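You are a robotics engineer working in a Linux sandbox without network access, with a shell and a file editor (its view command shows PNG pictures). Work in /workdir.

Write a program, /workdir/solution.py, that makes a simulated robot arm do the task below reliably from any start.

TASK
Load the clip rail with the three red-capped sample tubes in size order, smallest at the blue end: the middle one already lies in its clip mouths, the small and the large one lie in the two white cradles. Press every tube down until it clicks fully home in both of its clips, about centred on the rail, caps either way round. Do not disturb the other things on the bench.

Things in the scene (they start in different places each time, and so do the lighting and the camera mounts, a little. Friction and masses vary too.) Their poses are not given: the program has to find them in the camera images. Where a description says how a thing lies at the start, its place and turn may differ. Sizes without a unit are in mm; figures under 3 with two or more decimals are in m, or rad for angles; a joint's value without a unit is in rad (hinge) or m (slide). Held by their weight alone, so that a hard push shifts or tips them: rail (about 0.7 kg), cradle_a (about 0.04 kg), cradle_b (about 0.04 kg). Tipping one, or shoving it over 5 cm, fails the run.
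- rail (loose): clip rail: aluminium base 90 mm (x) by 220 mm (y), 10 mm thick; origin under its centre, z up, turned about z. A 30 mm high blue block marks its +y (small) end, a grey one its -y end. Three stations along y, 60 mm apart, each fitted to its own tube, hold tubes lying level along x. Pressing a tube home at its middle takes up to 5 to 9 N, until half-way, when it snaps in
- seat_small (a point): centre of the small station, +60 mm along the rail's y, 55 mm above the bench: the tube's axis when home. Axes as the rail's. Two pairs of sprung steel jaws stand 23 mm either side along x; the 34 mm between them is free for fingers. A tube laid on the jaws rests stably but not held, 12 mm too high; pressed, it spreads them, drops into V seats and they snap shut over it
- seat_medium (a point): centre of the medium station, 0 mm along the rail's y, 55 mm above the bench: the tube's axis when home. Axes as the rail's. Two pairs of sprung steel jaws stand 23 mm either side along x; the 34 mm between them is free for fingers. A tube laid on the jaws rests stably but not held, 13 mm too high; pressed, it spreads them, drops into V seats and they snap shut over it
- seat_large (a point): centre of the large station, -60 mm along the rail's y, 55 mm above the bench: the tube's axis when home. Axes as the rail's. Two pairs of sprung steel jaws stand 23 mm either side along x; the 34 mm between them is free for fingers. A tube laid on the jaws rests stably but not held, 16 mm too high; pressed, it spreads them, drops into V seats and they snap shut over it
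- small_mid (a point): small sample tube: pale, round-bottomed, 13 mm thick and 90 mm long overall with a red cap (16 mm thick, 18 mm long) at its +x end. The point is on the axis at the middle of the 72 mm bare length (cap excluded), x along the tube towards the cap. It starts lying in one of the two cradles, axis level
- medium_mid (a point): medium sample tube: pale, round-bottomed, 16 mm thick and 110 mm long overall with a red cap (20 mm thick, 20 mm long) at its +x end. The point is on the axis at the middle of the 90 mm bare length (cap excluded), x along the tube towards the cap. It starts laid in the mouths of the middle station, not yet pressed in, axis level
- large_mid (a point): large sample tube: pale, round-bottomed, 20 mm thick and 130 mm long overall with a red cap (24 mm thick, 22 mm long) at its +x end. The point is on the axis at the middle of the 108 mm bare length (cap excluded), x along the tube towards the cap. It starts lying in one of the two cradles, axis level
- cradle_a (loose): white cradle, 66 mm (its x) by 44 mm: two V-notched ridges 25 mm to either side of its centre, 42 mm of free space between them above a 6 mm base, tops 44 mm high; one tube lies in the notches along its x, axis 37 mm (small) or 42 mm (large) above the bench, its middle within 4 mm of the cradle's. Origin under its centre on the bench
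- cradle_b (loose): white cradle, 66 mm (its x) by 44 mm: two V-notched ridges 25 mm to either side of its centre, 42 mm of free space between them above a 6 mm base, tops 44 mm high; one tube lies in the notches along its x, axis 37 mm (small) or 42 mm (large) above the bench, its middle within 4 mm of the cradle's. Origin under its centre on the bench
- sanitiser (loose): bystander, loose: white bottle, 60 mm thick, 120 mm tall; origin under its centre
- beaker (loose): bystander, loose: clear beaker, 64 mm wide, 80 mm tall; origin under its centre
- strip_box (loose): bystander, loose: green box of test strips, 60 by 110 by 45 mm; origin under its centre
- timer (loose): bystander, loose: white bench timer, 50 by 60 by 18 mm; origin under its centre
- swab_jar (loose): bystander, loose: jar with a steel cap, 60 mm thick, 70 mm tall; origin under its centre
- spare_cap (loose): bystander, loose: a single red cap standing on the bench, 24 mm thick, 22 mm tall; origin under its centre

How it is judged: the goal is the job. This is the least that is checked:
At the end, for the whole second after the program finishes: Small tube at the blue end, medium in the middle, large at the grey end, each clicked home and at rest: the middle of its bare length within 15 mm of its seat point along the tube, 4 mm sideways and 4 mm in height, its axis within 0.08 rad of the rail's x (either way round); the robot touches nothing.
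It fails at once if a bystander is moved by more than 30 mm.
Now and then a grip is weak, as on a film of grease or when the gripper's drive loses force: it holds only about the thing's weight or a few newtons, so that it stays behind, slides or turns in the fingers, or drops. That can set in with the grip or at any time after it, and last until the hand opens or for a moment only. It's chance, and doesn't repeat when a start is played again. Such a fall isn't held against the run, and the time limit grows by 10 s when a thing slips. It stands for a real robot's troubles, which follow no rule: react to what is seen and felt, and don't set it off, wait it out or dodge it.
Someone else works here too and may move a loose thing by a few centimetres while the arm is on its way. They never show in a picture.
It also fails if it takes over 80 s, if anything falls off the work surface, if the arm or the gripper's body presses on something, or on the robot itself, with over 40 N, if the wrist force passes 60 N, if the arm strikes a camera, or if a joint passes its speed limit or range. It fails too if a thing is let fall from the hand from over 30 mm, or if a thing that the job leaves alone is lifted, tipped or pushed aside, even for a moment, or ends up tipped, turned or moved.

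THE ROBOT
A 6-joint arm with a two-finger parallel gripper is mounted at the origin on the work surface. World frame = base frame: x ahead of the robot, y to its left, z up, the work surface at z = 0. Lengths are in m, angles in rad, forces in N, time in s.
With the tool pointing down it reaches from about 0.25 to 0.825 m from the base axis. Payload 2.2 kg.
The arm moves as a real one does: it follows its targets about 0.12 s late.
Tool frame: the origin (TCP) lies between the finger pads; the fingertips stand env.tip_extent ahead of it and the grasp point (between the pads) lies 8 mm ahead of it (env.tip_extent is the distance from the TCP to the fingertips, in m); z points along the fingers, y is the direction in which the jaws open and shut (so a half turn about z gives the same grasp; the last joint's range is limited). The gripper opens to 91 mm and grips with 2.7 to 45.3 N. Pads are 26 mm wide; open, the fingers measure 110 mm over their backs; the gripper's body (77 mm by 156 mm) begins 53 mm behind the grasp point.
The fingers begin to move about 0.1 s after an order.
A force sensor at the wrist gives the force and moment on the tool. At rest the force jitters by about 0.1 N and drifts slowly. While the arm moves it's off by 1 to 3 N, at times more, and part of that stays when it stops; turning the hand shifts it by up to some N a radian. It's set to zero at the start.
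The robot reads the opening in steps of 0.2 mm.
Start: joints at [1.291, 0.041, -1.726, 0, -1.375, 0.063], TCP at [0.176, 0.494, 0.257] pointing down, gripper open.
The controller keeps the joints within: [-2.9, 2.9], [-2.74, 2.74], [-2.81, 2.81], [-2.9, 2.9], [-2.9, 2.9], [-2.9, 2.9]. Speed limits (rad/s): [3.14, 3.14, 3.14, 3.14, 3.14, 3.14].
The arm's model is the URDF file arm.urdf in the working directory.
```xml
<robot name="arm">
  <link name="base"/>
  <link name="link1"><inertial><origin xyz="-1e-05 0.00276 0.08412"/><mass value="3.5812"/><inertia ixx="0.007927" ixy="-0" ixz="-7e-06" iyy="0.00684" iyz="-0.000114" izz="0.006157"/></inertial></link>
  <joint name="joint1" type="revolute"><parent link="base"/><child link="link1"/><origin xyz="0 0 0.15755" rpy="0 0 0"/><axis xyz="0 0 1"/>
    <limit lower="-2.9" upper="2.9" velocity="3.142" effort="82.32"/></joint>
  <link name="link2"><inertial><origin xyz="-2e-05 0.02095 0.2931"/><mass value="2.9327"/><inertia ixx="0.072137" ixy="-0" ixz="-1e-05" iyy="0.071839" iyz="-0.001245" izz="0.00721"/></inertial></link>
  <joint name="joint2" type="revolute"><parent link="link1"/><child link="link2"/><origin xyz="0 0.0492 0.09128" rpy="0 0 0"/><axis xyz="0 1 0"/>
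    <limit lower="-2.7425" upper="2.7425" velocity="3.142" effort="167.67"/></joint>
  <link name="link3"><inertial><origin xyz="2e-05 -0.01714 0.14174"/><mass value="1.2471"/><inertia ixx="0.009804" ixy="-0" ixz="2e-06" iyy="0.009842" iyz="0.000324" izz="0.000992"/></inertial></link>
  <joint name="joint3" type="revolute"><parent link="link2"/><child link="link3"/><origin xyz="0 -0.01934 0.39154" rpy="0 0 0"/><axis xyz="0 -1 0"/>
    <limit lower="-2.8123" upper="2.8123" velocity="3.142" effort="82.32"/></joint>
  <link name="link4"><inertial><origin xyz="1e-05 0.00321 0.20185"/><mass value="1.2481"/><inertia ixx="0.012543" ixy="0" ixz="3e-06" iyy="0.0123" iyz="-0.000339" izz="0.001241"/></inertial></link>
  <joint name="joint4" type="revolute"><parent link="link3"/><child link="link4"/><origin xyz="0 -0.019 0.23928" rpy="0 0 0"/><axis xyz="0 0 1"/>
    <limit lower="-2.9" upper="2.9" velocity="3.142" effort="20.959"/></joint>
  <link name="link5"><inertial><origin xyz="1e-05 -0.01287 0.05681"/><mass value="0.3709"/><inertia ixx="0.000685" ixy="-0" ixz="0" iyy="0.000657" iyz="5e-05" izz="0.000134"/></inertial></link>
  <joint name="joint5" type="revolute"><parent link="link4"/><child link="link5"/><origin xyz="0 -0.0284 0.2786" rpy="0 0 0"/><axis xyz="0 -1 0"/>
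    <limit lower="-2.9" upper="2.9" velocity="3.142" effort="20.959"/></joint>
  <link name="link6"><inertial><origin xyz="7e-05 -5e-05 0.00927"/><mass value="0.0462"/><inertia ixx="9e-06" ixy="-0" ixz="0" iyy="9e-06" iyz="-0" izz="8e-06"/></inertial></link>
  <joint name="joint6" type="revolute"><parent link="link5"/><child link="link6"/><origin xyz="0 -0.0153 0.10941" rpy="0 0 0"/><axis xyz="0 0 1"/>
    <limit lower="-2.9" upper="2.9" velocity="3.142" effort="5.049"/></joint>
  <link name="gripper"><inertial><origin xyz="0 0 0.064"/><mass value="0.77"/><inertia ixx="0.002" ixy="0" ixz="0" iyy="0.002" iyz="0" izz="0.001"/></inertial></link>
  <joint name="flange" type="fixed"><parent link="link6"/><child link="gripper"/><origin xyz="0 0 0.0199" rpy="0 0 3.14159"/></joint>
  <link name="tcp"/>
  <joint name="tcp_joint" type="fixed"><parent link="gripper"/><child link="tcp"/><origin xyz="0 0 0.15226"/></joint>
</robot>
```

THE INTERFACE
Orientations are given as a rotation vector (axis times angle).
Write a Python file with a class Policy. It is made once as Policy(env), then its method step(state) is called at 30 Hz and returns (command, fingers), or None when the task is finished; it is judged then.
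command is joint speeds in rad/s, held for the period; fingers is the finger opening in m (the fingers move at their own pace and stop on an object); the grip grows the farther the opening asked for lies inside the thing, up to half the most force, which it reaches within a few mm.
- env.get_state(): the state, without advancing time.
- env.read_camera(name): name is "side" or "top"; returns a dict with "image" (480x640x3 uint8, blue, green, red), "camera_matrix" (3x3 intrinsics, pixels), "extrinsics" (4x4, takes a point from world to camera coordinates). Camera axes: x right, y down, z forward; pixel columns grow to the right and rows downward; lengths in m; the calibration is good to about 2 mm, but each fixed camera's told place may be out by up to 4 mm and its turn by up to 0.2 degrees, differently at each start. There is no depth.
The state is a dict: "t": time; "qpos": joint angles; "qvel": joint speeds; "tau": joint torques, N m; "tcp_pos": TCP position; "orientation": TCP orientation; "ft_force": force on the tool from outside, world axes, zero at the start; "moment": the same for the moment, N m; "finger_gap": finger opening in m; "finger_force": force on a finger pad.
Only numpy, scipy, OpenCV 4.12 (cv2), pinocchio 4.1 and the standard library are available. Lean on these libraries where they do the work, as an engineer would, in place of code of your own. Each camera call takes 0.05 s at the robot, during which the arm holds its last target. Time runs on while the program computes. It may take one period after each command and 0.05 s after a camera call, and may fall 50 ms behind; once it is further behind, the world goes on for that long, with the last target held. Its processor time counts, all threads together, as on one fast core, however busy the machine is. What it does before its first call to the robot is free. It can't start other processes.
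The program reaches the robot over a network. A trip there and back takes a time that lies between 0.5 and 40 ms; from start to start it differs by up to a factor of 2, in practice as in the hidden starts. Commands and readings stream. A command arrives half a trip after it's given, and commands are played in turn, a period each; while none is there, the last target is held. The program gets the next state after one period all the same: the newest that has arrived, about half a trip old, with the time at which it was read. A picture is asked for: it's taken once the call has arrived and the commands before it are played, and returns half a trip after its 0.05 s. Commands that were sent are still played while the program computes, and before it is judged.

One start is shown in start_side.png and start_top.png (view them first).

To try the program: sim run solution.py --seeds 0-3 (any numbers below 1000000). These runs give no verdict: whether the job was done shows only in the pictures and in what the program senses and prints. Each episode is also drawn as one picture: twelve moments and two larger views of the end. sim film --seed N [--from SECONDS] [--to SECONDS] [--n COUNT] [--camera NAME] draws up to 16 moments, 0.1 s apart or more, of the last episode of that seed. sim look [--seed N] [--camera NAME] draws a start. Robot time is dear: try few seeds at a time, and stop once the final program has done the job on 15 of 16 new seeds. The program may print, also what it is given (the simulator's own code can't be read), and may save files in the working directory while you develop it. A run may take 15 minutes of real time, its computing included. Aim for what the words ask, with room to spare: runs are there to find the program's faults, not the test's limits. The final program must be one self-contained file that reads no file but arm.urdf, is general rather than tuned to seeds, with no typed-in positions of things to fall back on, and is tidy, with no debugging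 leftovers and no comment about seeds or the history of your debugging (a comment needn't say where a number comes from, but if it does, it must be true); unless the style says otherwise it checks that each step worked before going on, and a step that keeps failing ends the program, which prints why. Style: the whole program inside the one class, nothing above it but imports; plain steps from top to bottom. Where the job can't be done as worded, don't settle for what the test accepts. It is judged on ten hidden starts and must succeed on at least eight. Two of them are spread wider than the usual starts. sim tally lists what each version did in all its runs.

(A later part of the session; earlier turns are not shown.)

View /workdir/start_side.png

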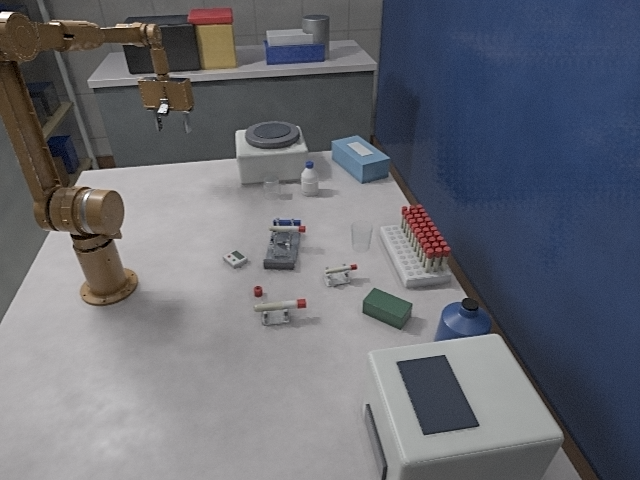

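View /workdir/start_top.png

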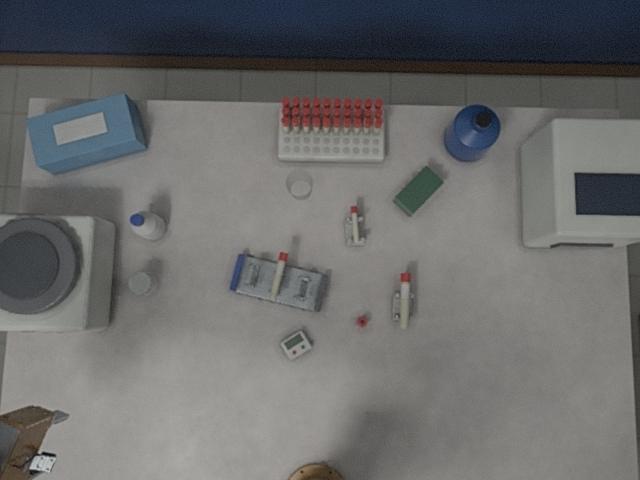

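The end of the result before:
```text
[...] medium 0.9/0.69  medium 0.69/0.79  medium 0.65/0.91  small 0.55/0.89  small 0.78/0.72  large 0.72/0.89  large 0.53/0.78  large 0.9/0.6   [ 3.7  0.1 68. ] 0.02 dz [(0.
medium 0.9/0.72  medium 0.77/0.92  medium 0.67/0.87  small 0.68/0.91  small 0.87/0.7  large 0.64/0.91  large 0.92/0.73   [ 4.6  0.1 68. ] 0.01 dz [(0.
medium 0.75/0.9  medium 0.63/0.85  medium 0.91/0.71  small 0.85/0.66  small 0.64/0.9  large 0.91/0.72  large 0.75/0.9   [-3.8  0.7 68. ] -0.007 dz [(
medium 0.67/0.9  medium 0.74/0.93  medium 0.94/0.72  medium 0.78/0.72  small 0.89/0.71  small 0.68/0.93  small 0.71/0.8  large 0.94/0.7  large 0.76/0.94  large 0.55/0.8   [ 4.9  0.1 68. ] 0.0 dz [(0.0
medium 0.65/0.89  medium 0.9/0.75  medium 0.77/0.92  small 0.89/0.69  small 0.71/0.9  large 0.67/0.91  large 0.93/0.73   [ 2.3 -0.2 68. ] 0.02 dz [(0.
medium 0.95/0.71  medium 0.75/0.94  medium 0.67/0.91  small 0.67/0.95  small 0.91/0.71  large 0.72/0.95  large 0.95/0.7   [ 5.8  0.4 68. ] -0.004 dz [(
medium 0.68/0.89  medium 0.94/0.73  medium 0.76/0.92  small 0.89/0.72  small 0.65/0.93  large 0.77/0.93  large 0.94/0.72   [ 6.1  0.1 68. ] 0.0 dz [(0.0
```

```bash
cd /workdir; python3 - <<'E'
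s=open('solution.py').read()
job='''    # ------------------------------------------------------------------ the job

    def job(self):
        self.q = self.state["qpos"].copy()
        origin, axes = self.hand()
        self.pose = np.r_[origin, np.arctan2(axes[1, 0], axes[0, 0]), 0]
        self.opening = 0.04

        self.look()
        clear_view = dict(self.view)
        yield from self.calibrate()
        self.view = clear_view
        self.find_everything()

        for _ in range(3):
            for name in self.TUBES:
                if name not in self.home:
                    yield from self.load(name)
            yield from self.inspect()
            if len(self.home) == len(self.TUBES):
                self.say("done: all three tubes are home")
                return
        raise self.Abort("the tubes do not stay home")

    def calibrate(self):
        """Show the hand's broad face to both cameras, left and right, and correct their poses."""
        edges = {camera: [] for camera in self.camera}
        eye = self.camera["side"]["eye"]
        for y in (0.18, -0.18):
            facing = np.arctan2(eye[2] - 0.25, y - eye[1])
            yield from self.move([eye[0] + 0.03, y, 0.18, -np.pi / 2, facing])
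            yield from self.settle()
            self.look()
            for camera in edges:
                edges[camera] += self.hand_edges(camera)
        for camera in edges:
            self.fit_camera(camera, edges[camera])

    def load(self, name):
        """Get one tube home, from wherever it lies."""
        for _ in range(self.ATTEMPTS):
            try:
                yield from self.survey_tube(name)
                if not self.on_station(name):
                    yield from self.pick(name)
                    yield from self.lay(name)
                yield from self.press(name)
                self.home.add(name)
                return
            except self.Retry as why:
                self.say(f"{name} tube: {why}")
                yield from self.raise_hand()
        raise self.Abort(f"the {name} tube is not home after {self.ATTEMPTS} attempts")

    def survey_tube(self, name):
        """Look at a tube from beside it; stand farther off if it is not where it was."""
        tube = self.tube[name]
        points = self.place(tube, [[x, y, 0] for x in (-0.065, 0.085) for y in (-0.025, 0.025)])
        at_rail = np.linalg.norm(tube[:2] - self.rail[:2]) < 0.11
        if at_rail:
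            points = np.r_[points, self.rail_corners()]
        beside = self.viewpoint(tube, points, ("top", "side"))
        for pose in [beside] + self.parking():
            yield from self.move(pose)
            yield from self.settle()
            self.look()
            if (self.find_rail() or not at_rail) and self.find_tube(name):
                return
        raise self.Retry("cannot see it")

    def survey_rail(self, seat):
        """Look at the rail from beside it; stand farther off if it is not where it was."""
        beside = self.viewpoint(seat, self.rail_corners(), ("top",))
        for pose in [beside] + self.parking():
            yield from self.move(np.r_[pose[:3], beside[3:]])
            yield from self.settle()
            self.look()
            if self.find_rail():
                return
        raise self.Abort("cannot see the rail")

    def pick(self, name):
        """Grip a tube at its middle and lift it."""
        tube, thickness = self.tube[name], 2 * self.TUBES[name]["r"]
        grasp = self.aligned(tube)
        along, sideways, height = self.from_seat(name)
        if abs(sideways) < 0.008 and height > -0.008 and abs(along) < 0.03:
            grasp[:2] -= along * self.axes(self.rail)[:2, 0]       # between the clips
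        grasp[2] = max(grasp[2], self.tip + 0.001 + 0.013 * abs(np.sin(grasp[4])))
        self.opening = thickness + 0.018
        yield from self.hover(grasp)
        if self.cap_moved(name):
            raise self.Retry("it has been moved")
        yield from self.move(self.lifted(grasp, 0.028), speed=0.25)
        if (yield from self.move(grasp, speed=0.05, max_force=5)):
            raise self.Retry("the fingers met something on the way down")
        yield from self.fingers(thickness - 0.008)
        print("DBG grip", self.state["finger_gap"], self.state["finger_force"], self.state["ft_force"].round(1))
        if not self.holding(name):
            yield from self.fingers(thickness + 0.018)
            raise self.Retry("the fingers did not close on it")
        yield from self.move(self.lifted(grasp, 0.012), speed=0.08)
        yield from self.raise_hand()
        yield from self.check_held(name)

    def lay(self, name):
        """Carry the held tube to its station and let go once it rests in the clip mouths."""
        size = self.TUBES[name]
        unfelt = None
        for _ in range(self.ATTEMPTS):
            yield from self.survey_rail(self.seat(name))
            yield from self.check_held(name)
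            in_hand = self.tube_in_hand(name)
            rest = self.aligned(self.lifted(self.seat(name), size["mouth"]))
            yield from self.hover(rest)
            yield from self.check_held(name)
            if any(self.cap_moved(other) for other in self.home):
                self.say("the rail has been moved")
                continue
            in_hand = self.tube_in_hand(name)
            target = rest.copy()
            yield from self.move(self.lifted(target, 0.016), speed=0.2)
            yield from self.move(self.lifted(target, 0.004), speed=0.04, max_force=5)
            touched = yield from self.move(self.lifted(target, -0.004), speed=0.012, max_force=2)
            print("DBG lay", touched, ((self.hand()[0] - target[:3]) * 1000).round(1), self.state["ft_force"].round(1))
            yield from self.fingers(2 * size["r"] + 0.014)
            self.tube[name] = np.r_[rest[:3], rest[3] + in_hand[3], 0]
            yield from self.move(self.lifted(rest, self.tip + size["r"] + 0.007), speed=0.12)
            return
        raise self.Abort(f"cannot lay the {name} tube in its clips")

    def press(self, name):
        """Push a tube down with the shut fingertips until it is felt to stop at the seat's height."""
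        size = self.TUBES[name]
        home = self.aligned(self.lifted(self.seat(name), size["r"] + self.tip))
        self.opening = 0.0
        if np.linalg.norm(self.pose[:2] - home[:2]) > 0.005:
            yield from self.hover(home)
            if self.cap_moved(name):
                raise self.Retry("the rail has been moved")
        yield from self.move(self.lifted(home, size["mouth"] + 0.006), speed=0.2)
        yield from self.fingers(0.0)
        yield from self.move(self.lifted(home, -0.002), speed=0.02, max_force=16)
        yield from self.wait(0.25)
        print("DBG press", ((self.hand()[0] - home[:3]) * 1000).round(1), self.state["ft_force"].round(1))
        self.tube[name][2] = self.SEAT_Z
        yield from self.raise_hand()

    def inspect(self):
        """Stand clear and check by sight that every tube lies home."""
        yield from self.move(self.viewpoint(self.rail, self.rail_corners(), ("top", "side")))
        yield from self.settle()
        self.look()
        self.find_rail()
        for name in self.TUBES:
            print("DBG final", name, self.find_tube(name), (self.from_seat(name) * 1000).round(1))

    def holding(self, name):
        return abs(self.state["finger_gap"] - 2 * self.TUBES[name]["r"]) < 0.003

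    def check_held(self, name):
        if not self.holding(name):
            yield from self.wait(0.3)
            raise self.Retry("it has slipped from the fingers")

'''
motion='''
    @staticmethod
    def lifted(pose, height):
        return pose + np.array([0, 0, height, 0, 0])

    @staticmethod
    def aligned(pose):
        """The hand's pose along this one, the way round that turns the wrist less."""
        bearing = np.arctan2(pose[1], pose[0]) / 2
        half_turns = round((pose[3] - bearing) / np.pi)
        return np.r_[pose[:3], pose[3] - half_turns * np.pi, -pose[4] if half_turns % 2 else pose[4]]

    def seat(self, name):
        return np.r_[self.place(self.rail, [0, self.TUBES[name]["station"], self.SEAT_Z]), self.rail[3:]]

    def from_seat(self, name):
        """A tube's offset from its seat: along, sideways, up."""
        return (self.tube[name][:3] - self.seat(name)[:3]) @ self.axes(self.rail)

    def on_station(self, name):
        """Whether a tube lies in or on its own clips, about centred."""
        along, sideways, height = self.from_seat(name)
        skew = np.sin(self.tube[name][3] - self.rail[3])
        return abs(along) < 0.010 and abs(sideways) < 0.004 and -0.008 < height < 0.024 and abs(skew) < 0.08

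    def rail_corners(self):
        return self.place(self.rail, [[x, y, 0.03] for x in (-0.055, 0.055) for y in (-0.11, 0, 0.12)])

    def hand(self):
        """The measured grasp point and the hand's axes (z away from the fingers)."""
        tool = Rotation.from_rotvec(self.state["orientation"]).as_matrix()
        return self.state["tcp_pos"] + self.GRASP_AHEAD * tool[:, 2], tool * [1, -1, -1]

    def hidden(self, camera, points, pose):
        """Whether the robot, with its hand at pose, hides any of the points from a camera."""
        rays = self.camera[camera]["eye"] - points
        rays /= np.linalg.norm(rays, axis=1, keepdims=True)
        local = (points + np.arange(0, 0.6, 0.01)[:, None, None] * rays - pose[:3]) @ self.axes(pose)
        for low, high in self.HAND_BOXES:
            if np.all((local > low) & (local < high), axis=-1).any():
                return True
        pin.forwardKinematics(self.model, self.data, self.joints_for(pose, self.q))
        shoulder, elbow, wrist, flange = (self.data.oMi[i].translation for i in (2, 3, 5, 6))
        for a, b, radius in ((shoulder, elbow, 0.08), (elbow, wrist, 0.055), (wrist, wrist, 0.085), (wrist, flange, 0.03)):
            offsets = np.linspace(a, b, 15)[:, None] - points
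            if np.linalg.norm(np.cross(offsets, rays), axis=-1).min() < radius:
                return True
        return False

    def viewpoint(self, goal, points, cameras):
        """The pose on the base's side of a goal, and least out of the way, that leaves points in sight."""
        bearing = np.arctan2(goal[1], goal[0])
        poses = [np.r_[goal[0] - d * np.cos(bearing + a), goal[1] - d * np.sin(bearing + a),
                       self.TRAVEL_Z, self.aligned(goal)[3], 0]
                 for d in np.arange(0.08, 0.4, 0.04) for a in np.linspace(-np.pi / 2, np.pi / 2, 9)]
        poses = [p for p in poses if 0.28 < np.hypot(*p[:2]) < 0.72 and abs(p[1]) < max(0.3, abs(goal[1]))]
        poses.sort(key=lambda p: np.linalg.norm(p[:2] - self.pose[:2]) + 2 * np.linalg.norm(p[:2] - goal[:2]))
        for pose in poses:
            if not any(self.hidden(camera, points, pose) for camera in cameras):
                return pose
        return self.parking()[0]

    def parking(self):
        """Poses close to the base, the nearer first, that between them leave the bench in sight."""
        side = 1 if self.pose[1] > 0 else -1
        return [np.array([0.27, y, self.TRAVEL_Z, 0, 0]) for y in (0.22 * side, -0.22 * side)]

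    # ------------------------------------------------------------------ motion

    def joints_for(self, pose, q):
        """Inverse kinematics by Newton steps from q."""
        goal = pin.SE3(self.axes(pose) * [1, -1, -1], self.place(pose, [0, 0, self.GRASP_AHEAD]))
        for _ in range(30):
            jacobian = pin.computeFrameJacobian(self.model, self.data, q, self.tcp)
            error = pin.log6(pin.updateFramePlacement(self.model, self.data, self.tcp).actInv(goal)).vector
            if np.linalg.norm(error) < 1e-5 and np.all(abs(q) < self.model.upperPositionLimit - 0.03):
                return q
            change = np.linalg.solve(jacobian, error)
            q = q + change * min(1, 0.4 / max(abs(change).max(), 1e-9))
        raise self.Abort(f"the arm cannot reach {np.round(pose, 3)}")

    def move(self, goal, speed=0.55, max_force=None):
        """Move in a straight line. Returns True if stopped because the force rose by max_force."""
        start, way = self.pose, np.asarray(goal) - self.pose
        path = [self.q]
        for share in np.linspace(0, 1, 11)[1:]:
            path.append(self.joints_for(start + share * way, path[-1]))
        turning = 10 * abs(np.diff(path, axis=0)).max() / self.JOINT_SPEED
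        duration = max(np.linalg.norm(way[:3]) / speed, turning, self.DT)
        ramp = np.hanning(round(min(0.2 + speed, 0.6) / self.DT))[1:-1]
        rates = np.convolve(np.ones(int(np.ceil(duration / self.DT))), ramp)
        rest_force = self.state["ft_force"]
        for share in np.cumsum(rates) / rates.sum():
            if max_force and np.linalg.norm(self.state["ft_force"] - rest_force) > max_force:
                return True
            self.pose = start + share * way
            previous, self.q = self.q, self.joints_for(self.pose, self.q)
            yield (self.q - previous) / self.DT, self.opening
        return False

    def raise_hand(self):
        yield from self.move(self.lifted(self.pose, max(self.TRAVEL_Z - self.pose[2], 0)), speed=0.25)

    def hover(self, pose):
        """Stop at travel height over a pose and take a last look."""
        yield from self.move(self.lifted(pose, self.TRAVEL_Z - pose[2]))
        yield from self.settle()
        self.look(("side",))

    def wait(self, seconds):
        for _ in range(round(seconds / self.DT)):
            yield np.zeros(6), self.opening

    def settle(self):
        """Let the arm catch up with its target."""
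        yield from self.wait(0.17)
        for _ in range(15):
            if abs(self.state["qvel"]).max() < 0.012:
                return
            yield from self.wait(self.DT)

    def fingers(self, opening):
        """Order an opening and wait until the fingers stand still."""
        self.opening = opening
        yield from self.wait(0.17)
        for _ in range(15):
            gap = self.state["finger_gap"]
            yield from self.wait(0.1)
            if abs(self.state["finger_gap"] - gap) < 0.0003:
                return
'''
s=s.replace("#JOB\n",job).replace("#MOTION\n",motion)
s=s.replace('''        self.correction = {"top": np.eye(4), "side": np.eye(4)}
        self.view = {}
        self.tube = {}
        self.rail = None
''','''        self.camera = {}         # geometry of each camera
        self.view = {}           # colour maps of each camera's last pictures
        self.tube = {}           # last known pose of each tube
        self.rail = None
        self.decoys = []         # red spots of the top view that are not the tubes' caps
        self.home = set()
''')
s=s.replace('''    TUBES = {''','''    # Boxes around the hand's body, its bracket and its fingers, in the hand's frame.
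    HAND_BOXES = (((-0.030, -0.088, 0.060), (0.030, 0.088, 0.170)),
                  ((-0.068, -0.025, 0.045), (0.000, 0.025, 0.130)),
                  ((-0.022, -0.035, -0.020), (0.022, 0.035, 0.080)))
    TUBES = {''')
a=s.index('            K, E = shots');b=s.index('    @staticmethod\n    def project')
s=s[:a]+'''            self.view[name] = dict(
                grey=g, brown=r - b, blue=b - g, yellow=cv2.GaussianBlur(np.clip(yellow, -0.015, 0.1), (0, 0), 0.6),
                spots=self.red_spots(r - g, r - g - 2 * np.maximum(g - b, 0) > 0.06))
            if name not in self.camera:
                self.set_camera(name, shots[0]["camera_matrix"], shots[0]["extrinsics"])

    def set_camera(self, name, K, E):
        self.camera[name] = dict(K=K, E=E, P=K @ E[:3], eye=np.linalg.inv(E)[:3, 3])

    @staticmethod
    def red_spots(redness, mask):
        """Sub-pixel centres of cap-sized red patches; patches that touch are split between their peaks."""
        count, labels, stats, _ = cv2.connectedComponentsWithStats(mask.astype(np.uint8))
        spots = []
        for i in range(1, count):
            x, y, w, h, area = stats[i]
            if not 12 <= area <= 500:
                continue
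            patch = redness[y:y + h, x:x + w] * (labels[y:y + h, x:x + w] == i)
            smooth = ndimage.gaussian_filter(patch, 1.8, mode="constant")
            peaks = np.argwhere((smooth == ndimage.maximum_filter(smooth, 9)) & (smooth > 0.05))
            pixels = np.argwhere(patch > 0)
            distances = np.linalg.norm(pixels[:, None] - peaks, axis=2)
            for k in range(len(peaks)):
                own = pixels[distances.argmin(axis=1) == k]
                values = patch[tuple(own.T)]
                row, column = np.average(own, axis=0, weights=np.clip(values / values.max() - 0.35, 0, 0.3))
                spots.append((x + column, y + row))
        return np.reshape(spots, (-1, 2))

'''+s[b:]
s=s.replace('''        view = self.view[camera]
        rays = np.insert(pixels, 2, 1, axis=-1) @ np.linalg.inv(view["P"][:, :3]).T
        return view["eye"] + rays * np.asarray((point - view["eye"]) @''','''        P, eye = self.camera[camera]["P"], self.camera[camera]["eye"]
        rays = np.insert(pixels, 2, 1, axis=-1) @ np.linalg.inv(P[:, :3]).T
        return eye + rays * np.asarray((point - eye) @''')
import re
s=re.sub(r'self\.view\[([^\]]+)\]\["(P|eye)"\]',r'self.camera[\1]["\2"]',s)
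s=s.replace('''        view = self.view[camera]
        true, seen''','''        K, E, P = (self.camera[camera][key] for key in "KEP")
        true, seen''').replace('self.project(view["P"], seen','self.project(P, seen').replace('view["K"] @ (correction(x) @ view["E"])','K @ (correction(x) @ E)')
s=s.replace("self.correction[camera] = correction(fit.x)","self.set_camera(camera, K, correction(fit.x) @ E)")
s=s.replace('''        view = self.view[camera]
        distances = np.linalg.norm(view["spots"] - self.project(view["P"], point), axis=1)
        return (view["spots"][distances''','''        spots = self.view[camera]["spots"]
        distances = np.linalg.norm(spots - self.project(self.camera[camera]["P"], point), axis=1)
        return (spots[distances''')
a=s.index('    def find_tube');b=s.index('    def find_rail')
s=s[:a]+'''    def find_everything(self):
        for name in self.TUBES:
            if not self.find_tube(name):
                raise self.Abort(f"cannot see the {name} tube")
        if not self.find_rail():
            raise self.Abort("cannot see the rail")
        caps = self.project(self.camera["top"]["P"], [self.cap_of(name, pose) for name, pose in self.tube.items()])
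        self.decoys = [spot for spot in self.view["top"]["spots"] if np.linalg.norm(caps - spot, axis=1).min() > 4]

    def find_tube(self, name):
        """Locate a tube in the last pictures, wherever it lies."""
        height = self.tube[name][2] if name in self.tube else self.TUBES[name]["start_z"]
        found = []
        for spot in self.view["top"]["spots"]:
            if any(np.linalg.norm(spot - decoy) < 1.5 for decoy in self.decoys):
                continue
            caps = self.caps_in_space(spot)
            for cap in caps or [self.on_plane("top", spot, (0, 0, height))]:
                rough, yaw, _ = self.body_match("top", name, cap, np.arange(-np.pi, np.pi, 0.1), 0)
                if rough < 0.35:
                    continue
                match, pose = self.fit_tube(name, spot, cap, yaw, stereo=bool(caps))
                rival = max(self.body_match("top", other, cap, *pose[3:])[0] for other in self.TUBES if other != name)
                if match > max(0.55, rival - 0.02):
                    print("DBG cand", name, round(match, 2), round(rival, 2), pose.round(4), len(caps), round(self.DBGz, 4))
                    found.append((match + 0.1 * bool(caps) + 0.2 * (abs(pose[2] - height) < 0.015), pose))
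        if found:
            self.tube[name] = max(found, key=lambda f: f[0])[1]
        return bool(found)

    def cap_moved(self, name):
        """Whether the side camera should see a tube's cap at its known place, and does not."""
        cap = self.red_centre("side", name, self.tube[name])
        print("DBG moved", name, self.hidden("side", cap[None], self.pose), round(self.nearest_spot("side", cap)[1], 2))
        return not self.hidden("side", cap[None], self.pose) and self.nearest_spot("side", cap)[1] > 1.8

    def tube_in_hand(self, name):
        origin, axes = self.hand()
        caps = self.on_plane("side", self.view["side"]["spots"], origin, axes[:, 1])
        cap = caps[np.linalg.norm(caps - origin, axis=1).argmin()]
        print("DBG inhand", (((cap - origin) @ axes - self.cap_of(name, np.zeros(5))) * 1000).round(1), np.round(self.body_match("side", name, cap, self.pose[3], np.arange(-1.6, 1.6, 0.02)), 2))
        return np.zeros(5)

'''+s[b:]
s=s.replace('''            self.rail = rail
''','''            for name in self.home:
                self.tube[name][:3] = self.place(rail, (self.tube[name] - self.rail)[:3] @ self.axes(self.rail))
                self.tube[name][3] += rail[3] - self.rail[3]
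            self.rail = rail
''')
open('solution.py','w').write(s)
E
cp solution.py work.py
cat > mk.py <<'E'
# builds dev.py = work.py + logging, and solution.py = work.py without DBG lines
import sys
s=open('work.py').read()
open('solution.py','w').write(''.join(l for l in s.splitlines(True) if 'DBG' not in l))
s=s.replace('class Policy:','class Base:').replace('print("DBG','print("%5.1f   "%self.state["t"],"')
s+='''
import pickle
class Policy(Base):
    def __init__(s,env):
        s.log=[];s.shots=[]
        class E:
            tip_extent=env.tip_extent
            get_state=staticmethod(env.get_state)
            def read_camera(_,c):
                f=env.read_camera(c);s.shots.append((c,f,s.state,s.pose.copy()));return f
        super().__init__(E())
    def step(s,st):
        try: r=super().step(st)
        except Exception:
            import traceback;print(traceback.format_exc());r=None
        s.log.append(np.r_[st['t'],s.pose,s.hand()[0],st['ft_force'],st['finger_gap'],st['finger_force'],st['moment']])
        if r is None:
            i=int(abs(s.shots[0][1]['extrinsics'][0,3])*1e6);print('log',i)
            pickle.dump((np.array(s.log),s.shots,s.camera),open('data/r_%d.pkl'%i,'wb'))
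            return None
        return s.tamper(r)
    def tamper(s,r): return r
'''
if len(sys.argv)>1: s+=open(sys.argv[1]).read()
open('dev.py','w').write(s)
E
python3 mk.py; sim run dev.py --seeds 1,10
```

```text
seed 1: ran (1.6 s)
  peaks (forces smoothed over 0.04 s; joint_speed as a share of its limit): {'wrist_N': 0.01, 'joint_speed': 0.0}
  printed:
      0.0 s  giving up: the arm cannot reach [0.203 0.463 0.242 0.948 0.046]
    log 38688
seed 10: ran (1.62 s)
  peaks (forces smoothed over 0.04 s; joint_speed as a share of its limit): {'wrist_N': 0.01, 'joint_speed': 0.0}
  printed:
      0.0 s  giving up: the arm cannot reach [0.203 0.463 0.242 0.948 0.046]
    log 27023
2 run
```

```bash
cd /workdir; python3 - <<'E'
s=open('work.py').read()
s=s.replace("""            error = pin.log6(pin.updateFramePlacement(self.model, self.data, self.tcp).actInv(goal)).vector
""","""            pin.framesForwardKinematics(self.model, self.data, q)
            error = pin.log6(self.data.oMf[self.tcp].actInv(goal)).vector
""")
open('work.py','w').write(s)
E
python3 mk.py; sim run dev.py --seeds 1,10
```

```text
seed 1: ran (48.41 s, 0.25 s of it while the program computed)
  peaks (forces smoothed over 0.04 s; joint_speed as a share of its limit): {'wrist_N': 7.85, 'joint_speed': 0.7}
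  printed:
      4.0     cal top [-0.4 -0.1 -0.5 -1.3  0.4  0.8  0.2] [-0.21  0.17  0.3  -0.4   0.34  0.17 -0.35  0.18 -0.5  -0.09 -0.17  0.45]
      4.0     cal side [ 0.4 -0.1  0.3 -0.   1.4 -0.4 -0.8] [ 0.49 -0.09 -0.14  0.23  0.18 -0.01 -0.09 -0.07  0.09 -0.07 -0.22 -0.14]
      4.0     cand medium 0.94 0.74 [0.5115 0.1872 0.068  0.2524 0.    ] 1 0.0707
      4.0     cand small 0.85 0.64 [ 0.4287 -0.3551  0.037  -0.6716  0.    ] 1 0.039
      4.0     cand large 0.92 0.7 [ 0.4907 -0.1598  0.042   0.1034  0.    ] 1 0.0444
      4.0     rail [0.513  0.1869 0.     0.2554 0.    ] 0.004 0.0152 0.0849
      6.3     rail [0.5129 0.1869 0.     0.2547 0.    ] 0.004 0.0149 0.0848
      6.3     cand medium 0.94 0.74 [0.5114 0.1871 0.068  0.2524 0.    ] 1 0.0709
      7.6     moved medium False 0.67
     10.1     press [ 0.1  0.5 -0.7] [-2.7 -1.4  7.4]
     12.2     rail [0.513  0.1869 0.     0.2559 0.    ] 0.004 0.0148 0.0846
     12.2     cand small 0.83 0.63 [ 0.4288 -0.3551  0.037  -0.6716  0.    ] 1 0.0391
     13.6     moved small False 0.75
     15.7     grip 0.012529 22.64966458082199 [-0.4  0.2 -0.2]
     18.4     rail [0.5131 0.187  0.     0.2569 0.    ] 0.006 0.0149 0.0846
     18.4     inhand [ 0.5 -0.  -1. ] [ 0.36  0.26 -0.56]
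     20.0     moved medium False 0.51
     20.0     inhand [2.  0.  0.9] [ 0.39  0.26 -0.64]
     21.8     lay True [0.4 0.6 0.4] [ 0.  -0.6  1.5]
     24.9     press [ 0.4 -0.2 -0.9] [-2.7  0.1  6.8]
     26.8     rail [0.5112 0.1866 0.     0.2392 0.    ] -0.012 0.0149 0.0849
     26.8     cand large 0.92 0.69 [ 0.4907 -0.1598  0.042   0.1034  0.    ] 1 0.0445
     28.2     moved large False 0.8
     30.3     grip 0.019448 22.649469673633575 [-0.4 -0.   0.2]
     31.6 s  large tube: it has slipped from the fingers
     32.9     rail [0.5128 0.1869 0.     0.2546 0.    ] 0.004 0.0149 0.0848
     32.9     cand large 0.92 0.7 [ 0.4905 -0.1575  0.042   0.0944  0.    ] 1 0.0445
     34.1     moved large False 0.74
     36.1     grip 0.019448 22.64788269996643 [-0.5  0.1  0.4]
     38.2     rail [0.5126 0.1869 0.     0.2547 0.    ] 0.004 0.0148 0.0847
     38.2     inhand [1.1 0.  0.7] [ 0.46  0.25 -0.02]
     39.7     moved small True 11.97
     39.7     moved medium False 0.53
     39.7     inhand [-35.1   0.  -47.5] [ 0.51  0.25 -0.66]
     41.5     lay True [0.7 0.1 0.2] [-0.7 -1.1  2.4]
     44.9     press [ 0.3  0.3 -0.6] [-2.5 -1.1  7.1]
     46.7     rail [0.5133 0.187  0.     0.2569 0.    ] 0.006 0.0147 0.0851
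     46.7     cand medium 0.9 0.73 [0.5104 0.186  0.055  0.2524 0.    ] 1 0.0576
     46.7     final medium True [-3.1 -0.3 -0. ]
     46.7     cand small 0.86 0.63 [0.4975 0.245  0.055  0.2614 0.    ] 1 0.0562
     46.7     final small True [-0.6  0.1 -0. ]
     46.7     cand large 0.92 0.62 [0.5236 0.128  0.055  0.2464 0.    ] 1 0.0572
     46.7     final large True [-5.   0.3 -0. ]
     46.7 s  done: all three tubes are home
    log 38688
seed 10: ran (47.5 s, 0.12 s of it while the program computed)
  peaks (forces smoothed over 0.04 s; joint_speed as a share of its limit): {'wrist_N': 6.39, 'joint_speed': 0.69}
  printed:
      4.1     cal top [-0.5 -0.1  0.4 -0.3  0.6  0.2  0.2] [ 0.06 -0.17 -0.14 -0.07  0.38  0.48 -0.19  0.15 -0.58  0.04 -0.1   0.31]
      4.1     cal side [ 0.5  0.2 -0.5 -0.5 -0.8  0.1 -0.4] [ 0.14  0.07 -0.32  0.05 -0.11  0.36 -0.07 -0.01 -0.28  0.02 -0.05  0.07]
      4.1     cand medium 0.9 0.73 [ 0.6772  0.0208  0.068  -0.2326  0.    ] 1 0.0717
      4.1     cand small 0.87 0.71 [ 0.5532 -0.3004  0.037   0.0944  0.    ] 1 0.0394
      4.1     cand large 0.92 0.71 [ 0.6351 -0.1806  0.042   0.1524  0.    ] 1 0.0454
      4.1     rail [ 0.6725  0.022   0.     -0.2431  0.    ] 0.002 0.0159 0.0859
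      6.5     rail [ 0.6727  0.0219  0.     -0.2417  0.    ] 0.004 0.0158 0.0861
      6.5     cand medium 0.89 0.73 [ 0.6772  0.0208  0.068  -0.2326  0.    ] 1 0.0718
      8.0     moved medium False 0.93
     10.5     press [ 0.1  0.2 -0.7] [-2.5  0.   5.7]
     12.3     rail [ 0.6726  0.022   0.     -0.2421  0.    ] 0.004 0.0156 0.0861
     12.3     cand small 0.84 0.7 [ 0.5533 -0.3006  0.037   0.0944  0.    ] 1 0.0396
     13.7     moved small False 0.97
     15.7     grip 0.012529 22.648557722568512 [ 0.1  0.1 -0.1]
     17.9     rail [ 0.6725  0.022   0.     -0.2408  0.    ] 0.004 0.0157 0.0862
     17.9     inhand [-0.4 -0.   0.8] [ 0.43 -0.24 -0.16]
     19.5     moved medium False 0.69
     19.5     inhand [-0.2 -0.   1.3] [ 0.38 -0.24 -1.18]
     21.3     lay True [ 0.6  0.1 -0.1] [-0.2 -1.5  2.1]
     24.4     press [ 0.1  0.1 -0.9] [-2.1 -0.1  5.7]
     26.2     rail [ 0.6726  0.0221  0.     -0.2388  0.    ] 0.006 0.0156 0.0865
     26.2     cand large 0.91 0.71 [ 0.6351 -0.1806  0.042   0.1524  0.    ] 1 0.0454
     27.5     moved large False 1.12
     29.5     grip 0.019448 22.64857918024063 [ 0.  -0.   0.3]
     31.6     rail [ 0.6725  0.022   0.     -0.2419  0.    ] 0.004 0.0158 0.086
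     31.6     inhand [ -0.8  -0.  -15.2] [ 0.45 -0.24 -0.22]
     33.0     moved medium False 1.28
     33.0     moved small False 9.52
     33.0 s  the rail has been moved
     34.1     rail [ 0.6726  0.0219  0.     -0.2419  0.    ] 0.004 0.0158 0.0863
     34.1     inhand [ -0.8  -0.  -13.7] [ 0.43 -0.24 -0.24]
     35.5     moved medium False 1.2
     35.5     moved small False 9.4
     35.5 s  the rail has been moved
     36.7     rail [ 0.6725  0.022   0.     -0.2424  0.    ] 0.002 0.0159 0.0863
     36.7     inhand [ -1.1   0.  -13.5] [ 0.43 -0.24 -0.26]
     38.1     moved medium False 1.18
     38.1     moved small False 9.41
     38.1 s  the rail has been moved
     39.3     rail [ 0.6727  0.022   0.     -0.241   0.    ] 0.004 0.0159 0.0863
     39.3     inhand [ -1.2  -0.  -13.5] [ 0.43 -0.24 -0.24]
     40.8     moved medium False 1.29
     40.8     moved small False 9.4
     40.8 s  the rail has been moved
     42.0     rail [ 0.6724  0.022   0.     -0.2429  0.    ] 0.002 0.0159 0.0861
     42.0     inhand [ -1.3  -0.  -13.6] [ 0.43 -0.24 -0.24]
     43.4     moved medium False 1.35
     43.4     moved small False 9.44
     43.4 s  the rail has been moved
     44.6     rail [ 0.6725  0.022   0.     -0.2425  0.    ] 0.004 0.0158 0.086
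     44.6     inhand [ -1.2  -0.  -13.5] [ 0.41 -0.24 -0.24]
     46.0     moved medium False 1.17
     46.0     moved small False 9.39
     46.0 s  the rail has been moved
     46.0 s  giving up: cannot lay the large tube in its clips
    log 27023
seed 1 drawn, picture: /workdir/pics/film_24_1.png
seed 10 drawn, picture: /workdir/pics/film_24_10.png
2 run
```

```bash
cd /workdir; cat > shots.py <<'E'
from lib import *
import sys
# shots.py id:t[:cam] ...
T=[]
for a in sys.argv[1:]:
    i,t,*c=a.split(':');c=c[0] if c else 'side'
    L,S,C=load('r_'+i);S=[s for s in S if s[0]==c];t0=min((s[2]['t'] for s in S),key=lambda x:abs(x-float(t)));S=[s for s in S if s[2]['t']==t0]
    im=np.mean([s[1]['image'] for s in S],0).astype('f4');u=C[c]['P']@np.r_[S[0][3][:3]-[0,0,.02],1];u=tuple(np.round(u[:2]/u[2])+.5)
    b,g,r=cv2.split(im/np.median(im[200:400:4,150:450:4],(0,1)));y=np.clip((r+g)/2-b-4*np.maximum(abs(r-g)-.035,0),-.015,.1)
    z=lambda m:cv2.resize(cv2.getRectSubPix(m.astype('f4'),(90,80),u),None,fx=5,fy=5,interpolation=cv2.INTER_CUBIC)
    T.append(np.hstack([z(im*1.3),np.dstack([z(y*2000+30)]*3)]))
if len(T)%2:T.append(T[0]*0)
cv2.imwrite('pics/z.png',np.vstack([np.hstack(T[i:i+2]) for i in range(0,len(T),2)]).clip(0,255).astype('u1'))
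E
python3 shots.py 38688:18.4 38688:20 38688:38.2 38688:39.7 27023:17.9 27023:19.5 27023:31.6 27023:33; python3 - <<'E'
from lib import *
L=load('r_38688')[0]
np.set_printoptions(precision=1,threshold=99999)
for a,b in((30.2,31.6),(40.5,45)):
  m=L[(L[:,0]>a)&(L[:,0]<b)][::2];print(np.c_[m[:,0],m[:,[3,8]]*1000,m[:,9:12],m[:,12]*1000,m[:,13]])
E
```

View /workdir/pics/z.png

View /workdir/pics/film_24_1.png

```text
[[ 30.2  42.   42.5  -0.3  -0.1   0.2  19.4  22.6]
 [ 30.3  42.7  42.5  -0.3  -0.1   0.3  19.4  22.6]
 [ 30.4  45.7  42.5  -0.3   0.2   0.2  19.8   4. ]
 [ 30.4  50.3  42.5  -0.2   0.    0.2  20.    1. ]
 [ 30.5  53.3  42.7   0.2   0.   -1.1  20.    0.9]
 [ 30.6  54.   44.9   0.1   0.   -0.2  20.    0.9]
 [ 30.6  54.4  48.2  -0.   -0.5   0.7  20.    0.9]
 [ 30.7  57.1  50.5  -0.6  -0.1   0.4  20.    0.9]
 [ 30.8  64.1  51.7  -0.6  -0.2  -0.3  20.    0.9]
 [ 30.8  76.   53.4  -0.6  -0.7  -0.5  19.6   0.9]
 [ 30.9  91.3  58.7  -0.7  -0.2   0.4  15.3   0. ]
 [ 31.  107.7  68.6   0.3  -0.3  -1.9  12.9   0. ]
 [ 31.  123.   82.5  -0.3  -0.6  -1.8  12.2   0. ]
 [ 31.1 134.9  98.4   0.7   0.5  -0.8  12.    0. ]
 [ 31.2 141.9 114.6  -1.   -0.4  -0.4  12.    0. ]
 [ 31.2 144.6 128.7  -0.4   0.6   1.4  12.    0. ]
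 [ 31.3 145.  138.7  -0.1   1.    1.2  12.    0. ]
 [ 31.4 145.  143.9  -0.3   0.1   1.5  12.    0. ]
 [ 31.4 145.  145.4  -0.4  -0.1   0.8  12.    0. ]
 [ 31.5 145.  145.4  -0.4   0.    0.1  12.    0. ]
 [ 31.6 145.  145.4  -0.2  -0.    0.2  12.    0. ]]
[[40.5 84.3 89.  -0.5  0.  -1.  19.6 17.1]
 [40.6 81.7 88.4 -0.1 -0.  -0.5 19.6 17.1]
 [40.7 79.  87.4 -0.4 -0.4 -0.6 19.6 17.1]
 [40.7 76.4 85.  -0.1 -0.3 -0.8 19.6 17.1]
 [40.8 75.1 82.  -0.2  0.2 -0.2 19.6 17.1]
 [40.9 74.9 79.  -0.5  0.1 -0.1 19.6 17.1]
 [40.9 74.4 76.7 -0.5 -0.2 -0.4 19.6 17.1]
 [41.  73.7 75.7 -0.1  0.1 -0.3 19.6 17.1]
 [41.1 72.9 75.4 -0.1  0.2 -0.1 19.6 17.1]
 [41.1 72.1 74.9  0.  -0.  -0.  19.6 17.1]
 [41.2 71.4 74.2 -0.1 -0.2 -0.3 19.6 17.1]
 [41.3 70.6 73.4 -0.1  0.  -0.2 19.6 17.1]
 [41.3 69.9 72.6 -0.2  0.1  0.  19.6 17.1]
 [41.4 69.1 71.8 -0.6 -0.   0.1 19.6 17.1]
 [41.5 68.7 71.2 -0.7 -1.1  2.4 19.6 17.1]
 [41.5 68.7 70.6 -0.6 -1.3  2.3 19.6 17.1]
 [41.6 68.7 70.1  0.2 -1.2  1.  19.8  6.6]
 [41.7 68.7 69.5 -0.4  0.3 -0.3 24.1  0. ]
 [41.7 68.7 69.3 -0.5  0.   0.2 30.5  0. ]
 [41.8 68.7 69.3 -0.3 -0.   0.3 33.1  0. ]
 [41.9 68.7 69.3 -0.3 -0.1  0.3 33.8  0. ]
 [41.9 68.7 69.3 -0.4 -0.   0.3 34.   0. ]
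 [42.  68.7 69.3 -0.3 -0.1  0.3 34.   0. ]
 [42.1 69.3 69.3 -0.3 -0.   0.2 34.   0. ]
 [42.1 72.2 69.3 -0.4 -0.   0.4 34.   0. ]
 [42.2 78.3 69.3 -0.3 -0.   0.2 34.   0. ]
 [42.3 85.8 69.3 -0.   0.   0.  34.   0. ]
 [42.3 92.8 71.3  0.7  0.  -0.2 34.   0. ]
 [42.4 97.4 76.2 -1.  -0.8 -0.3 34.   0. ]
 [42.5 98.9 84.   0.1 -0.8 -0.2 34.   0. ]
 [42.5 99.  91.9  0.4  0.9  1.5 34.   0. ]
 [42.6 98.8 97.  -0.   0.2  1.1 34.   0. ]
 [42.7 98.5 98.8 -0.4  0.3  0.7 33.8  0. ]
 [42.7 98.2 99.  -0.4  0.1  0.2 29.5  0. ]
 [42.8 98.  99.  -0.2 -0.2 -0.  22.8  0. ]
 [42.9 98.  99.  -0.4 -0.2 -0.2 15.7  0. ]
 [42.9 98.  99.1 -0.4 -0.1 -0.2  8.2  0. ]
 [43.  98.  99.2 -0.2 -0.3 -0.   2.2  0. ]
 [43.1 98.  99.3 -0.4 -0.3  0.   0.6  0. ]
 [43.1 98.  99.4 -0.4 -0.1 -0.   0.4  0. ]
 [43.2 98.  99.4 -0.3  0.  -0.   0.4  0. ]
 [43.3 97.7 99.4 -0.4 -0.   0.   0.4  0. ]
 [43.3 96.7 99.4 -0.4  0.   0.   0.4  0. ]
 [43.4 95.4 99.4 -0.5 -0.1  0.   0.4  0. ]
 [43.5 94.1 99.4 -0.4 -0.   0.1  0.4  0. ]
 [43.5 92.8 98.9 -1.4  0.1  0.2  0.4  0. ]
 [43.6 91.5 97.8 -0.5 -0.2  0.2  0.4  0. ]
 [43.7 90.2 96.5 -0.1 -0.4  0.3  0.4  0. ]
 [43.7 88.9 95.3 -0.4 -0.1  0.3  0.4  0. ]
 [43.8 87.6 94.2 -0.1 -0.1  0.2  0.4  0. ]
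 [43.9 86.3 93.1 -0.4 -0.1  0.2  0.4  0. ]
 [43.9 85.  91.9 -0.3 -0.1  0.7  0.4  0. ]
 [44.  83.7 90.5 -0.2 -0.4  4.3  0.4  1.9]
 [44.1 82.4 89.   0.3 -0.6  4.9  0.4  2. ]
 [44.1 81.1 87.2  0.6 -0.2  4.2  0.4  1.8]
 [44.2 79.8 85.2  0.8 -0.4  3.4  0.4  1.5]
 [44.3 78.5 83.2 -0.4 -0.3  2.   0.4  0.9]
 [44.3 77.2 81.2 -0.2  0.2  0.   0.4  0. ]
 [44.4 75.9 79.3 -0.6  0.3  0.   0.4  0. ]
 [44.5 74.7 77.8 -0.2  0.2  0.2  0.4  0. ]
 [44.5 74.1 76.7  0.   0.1  0.1  0.4  0. ]
 [44.6 74.  75.7 -0.3  0.1  0.7  0.4  0.4]
 [44.7 74.  75.4 -2.  -0.9  7.   0.4  3.3]
 [44.7 74.  75.4 -2.2 -1.   7.1  0.4  3.4]
 [44.8 74.  75.4 -2.4 -1.1  7.2  0.4  3.4]
 [44.9 74.1 75.4 -2.5 -1.1  7.1  0.4  3.4]
 [44.9 75.3 75.4 -2.5 -1.1  7.1  0.4  3.4]]
```

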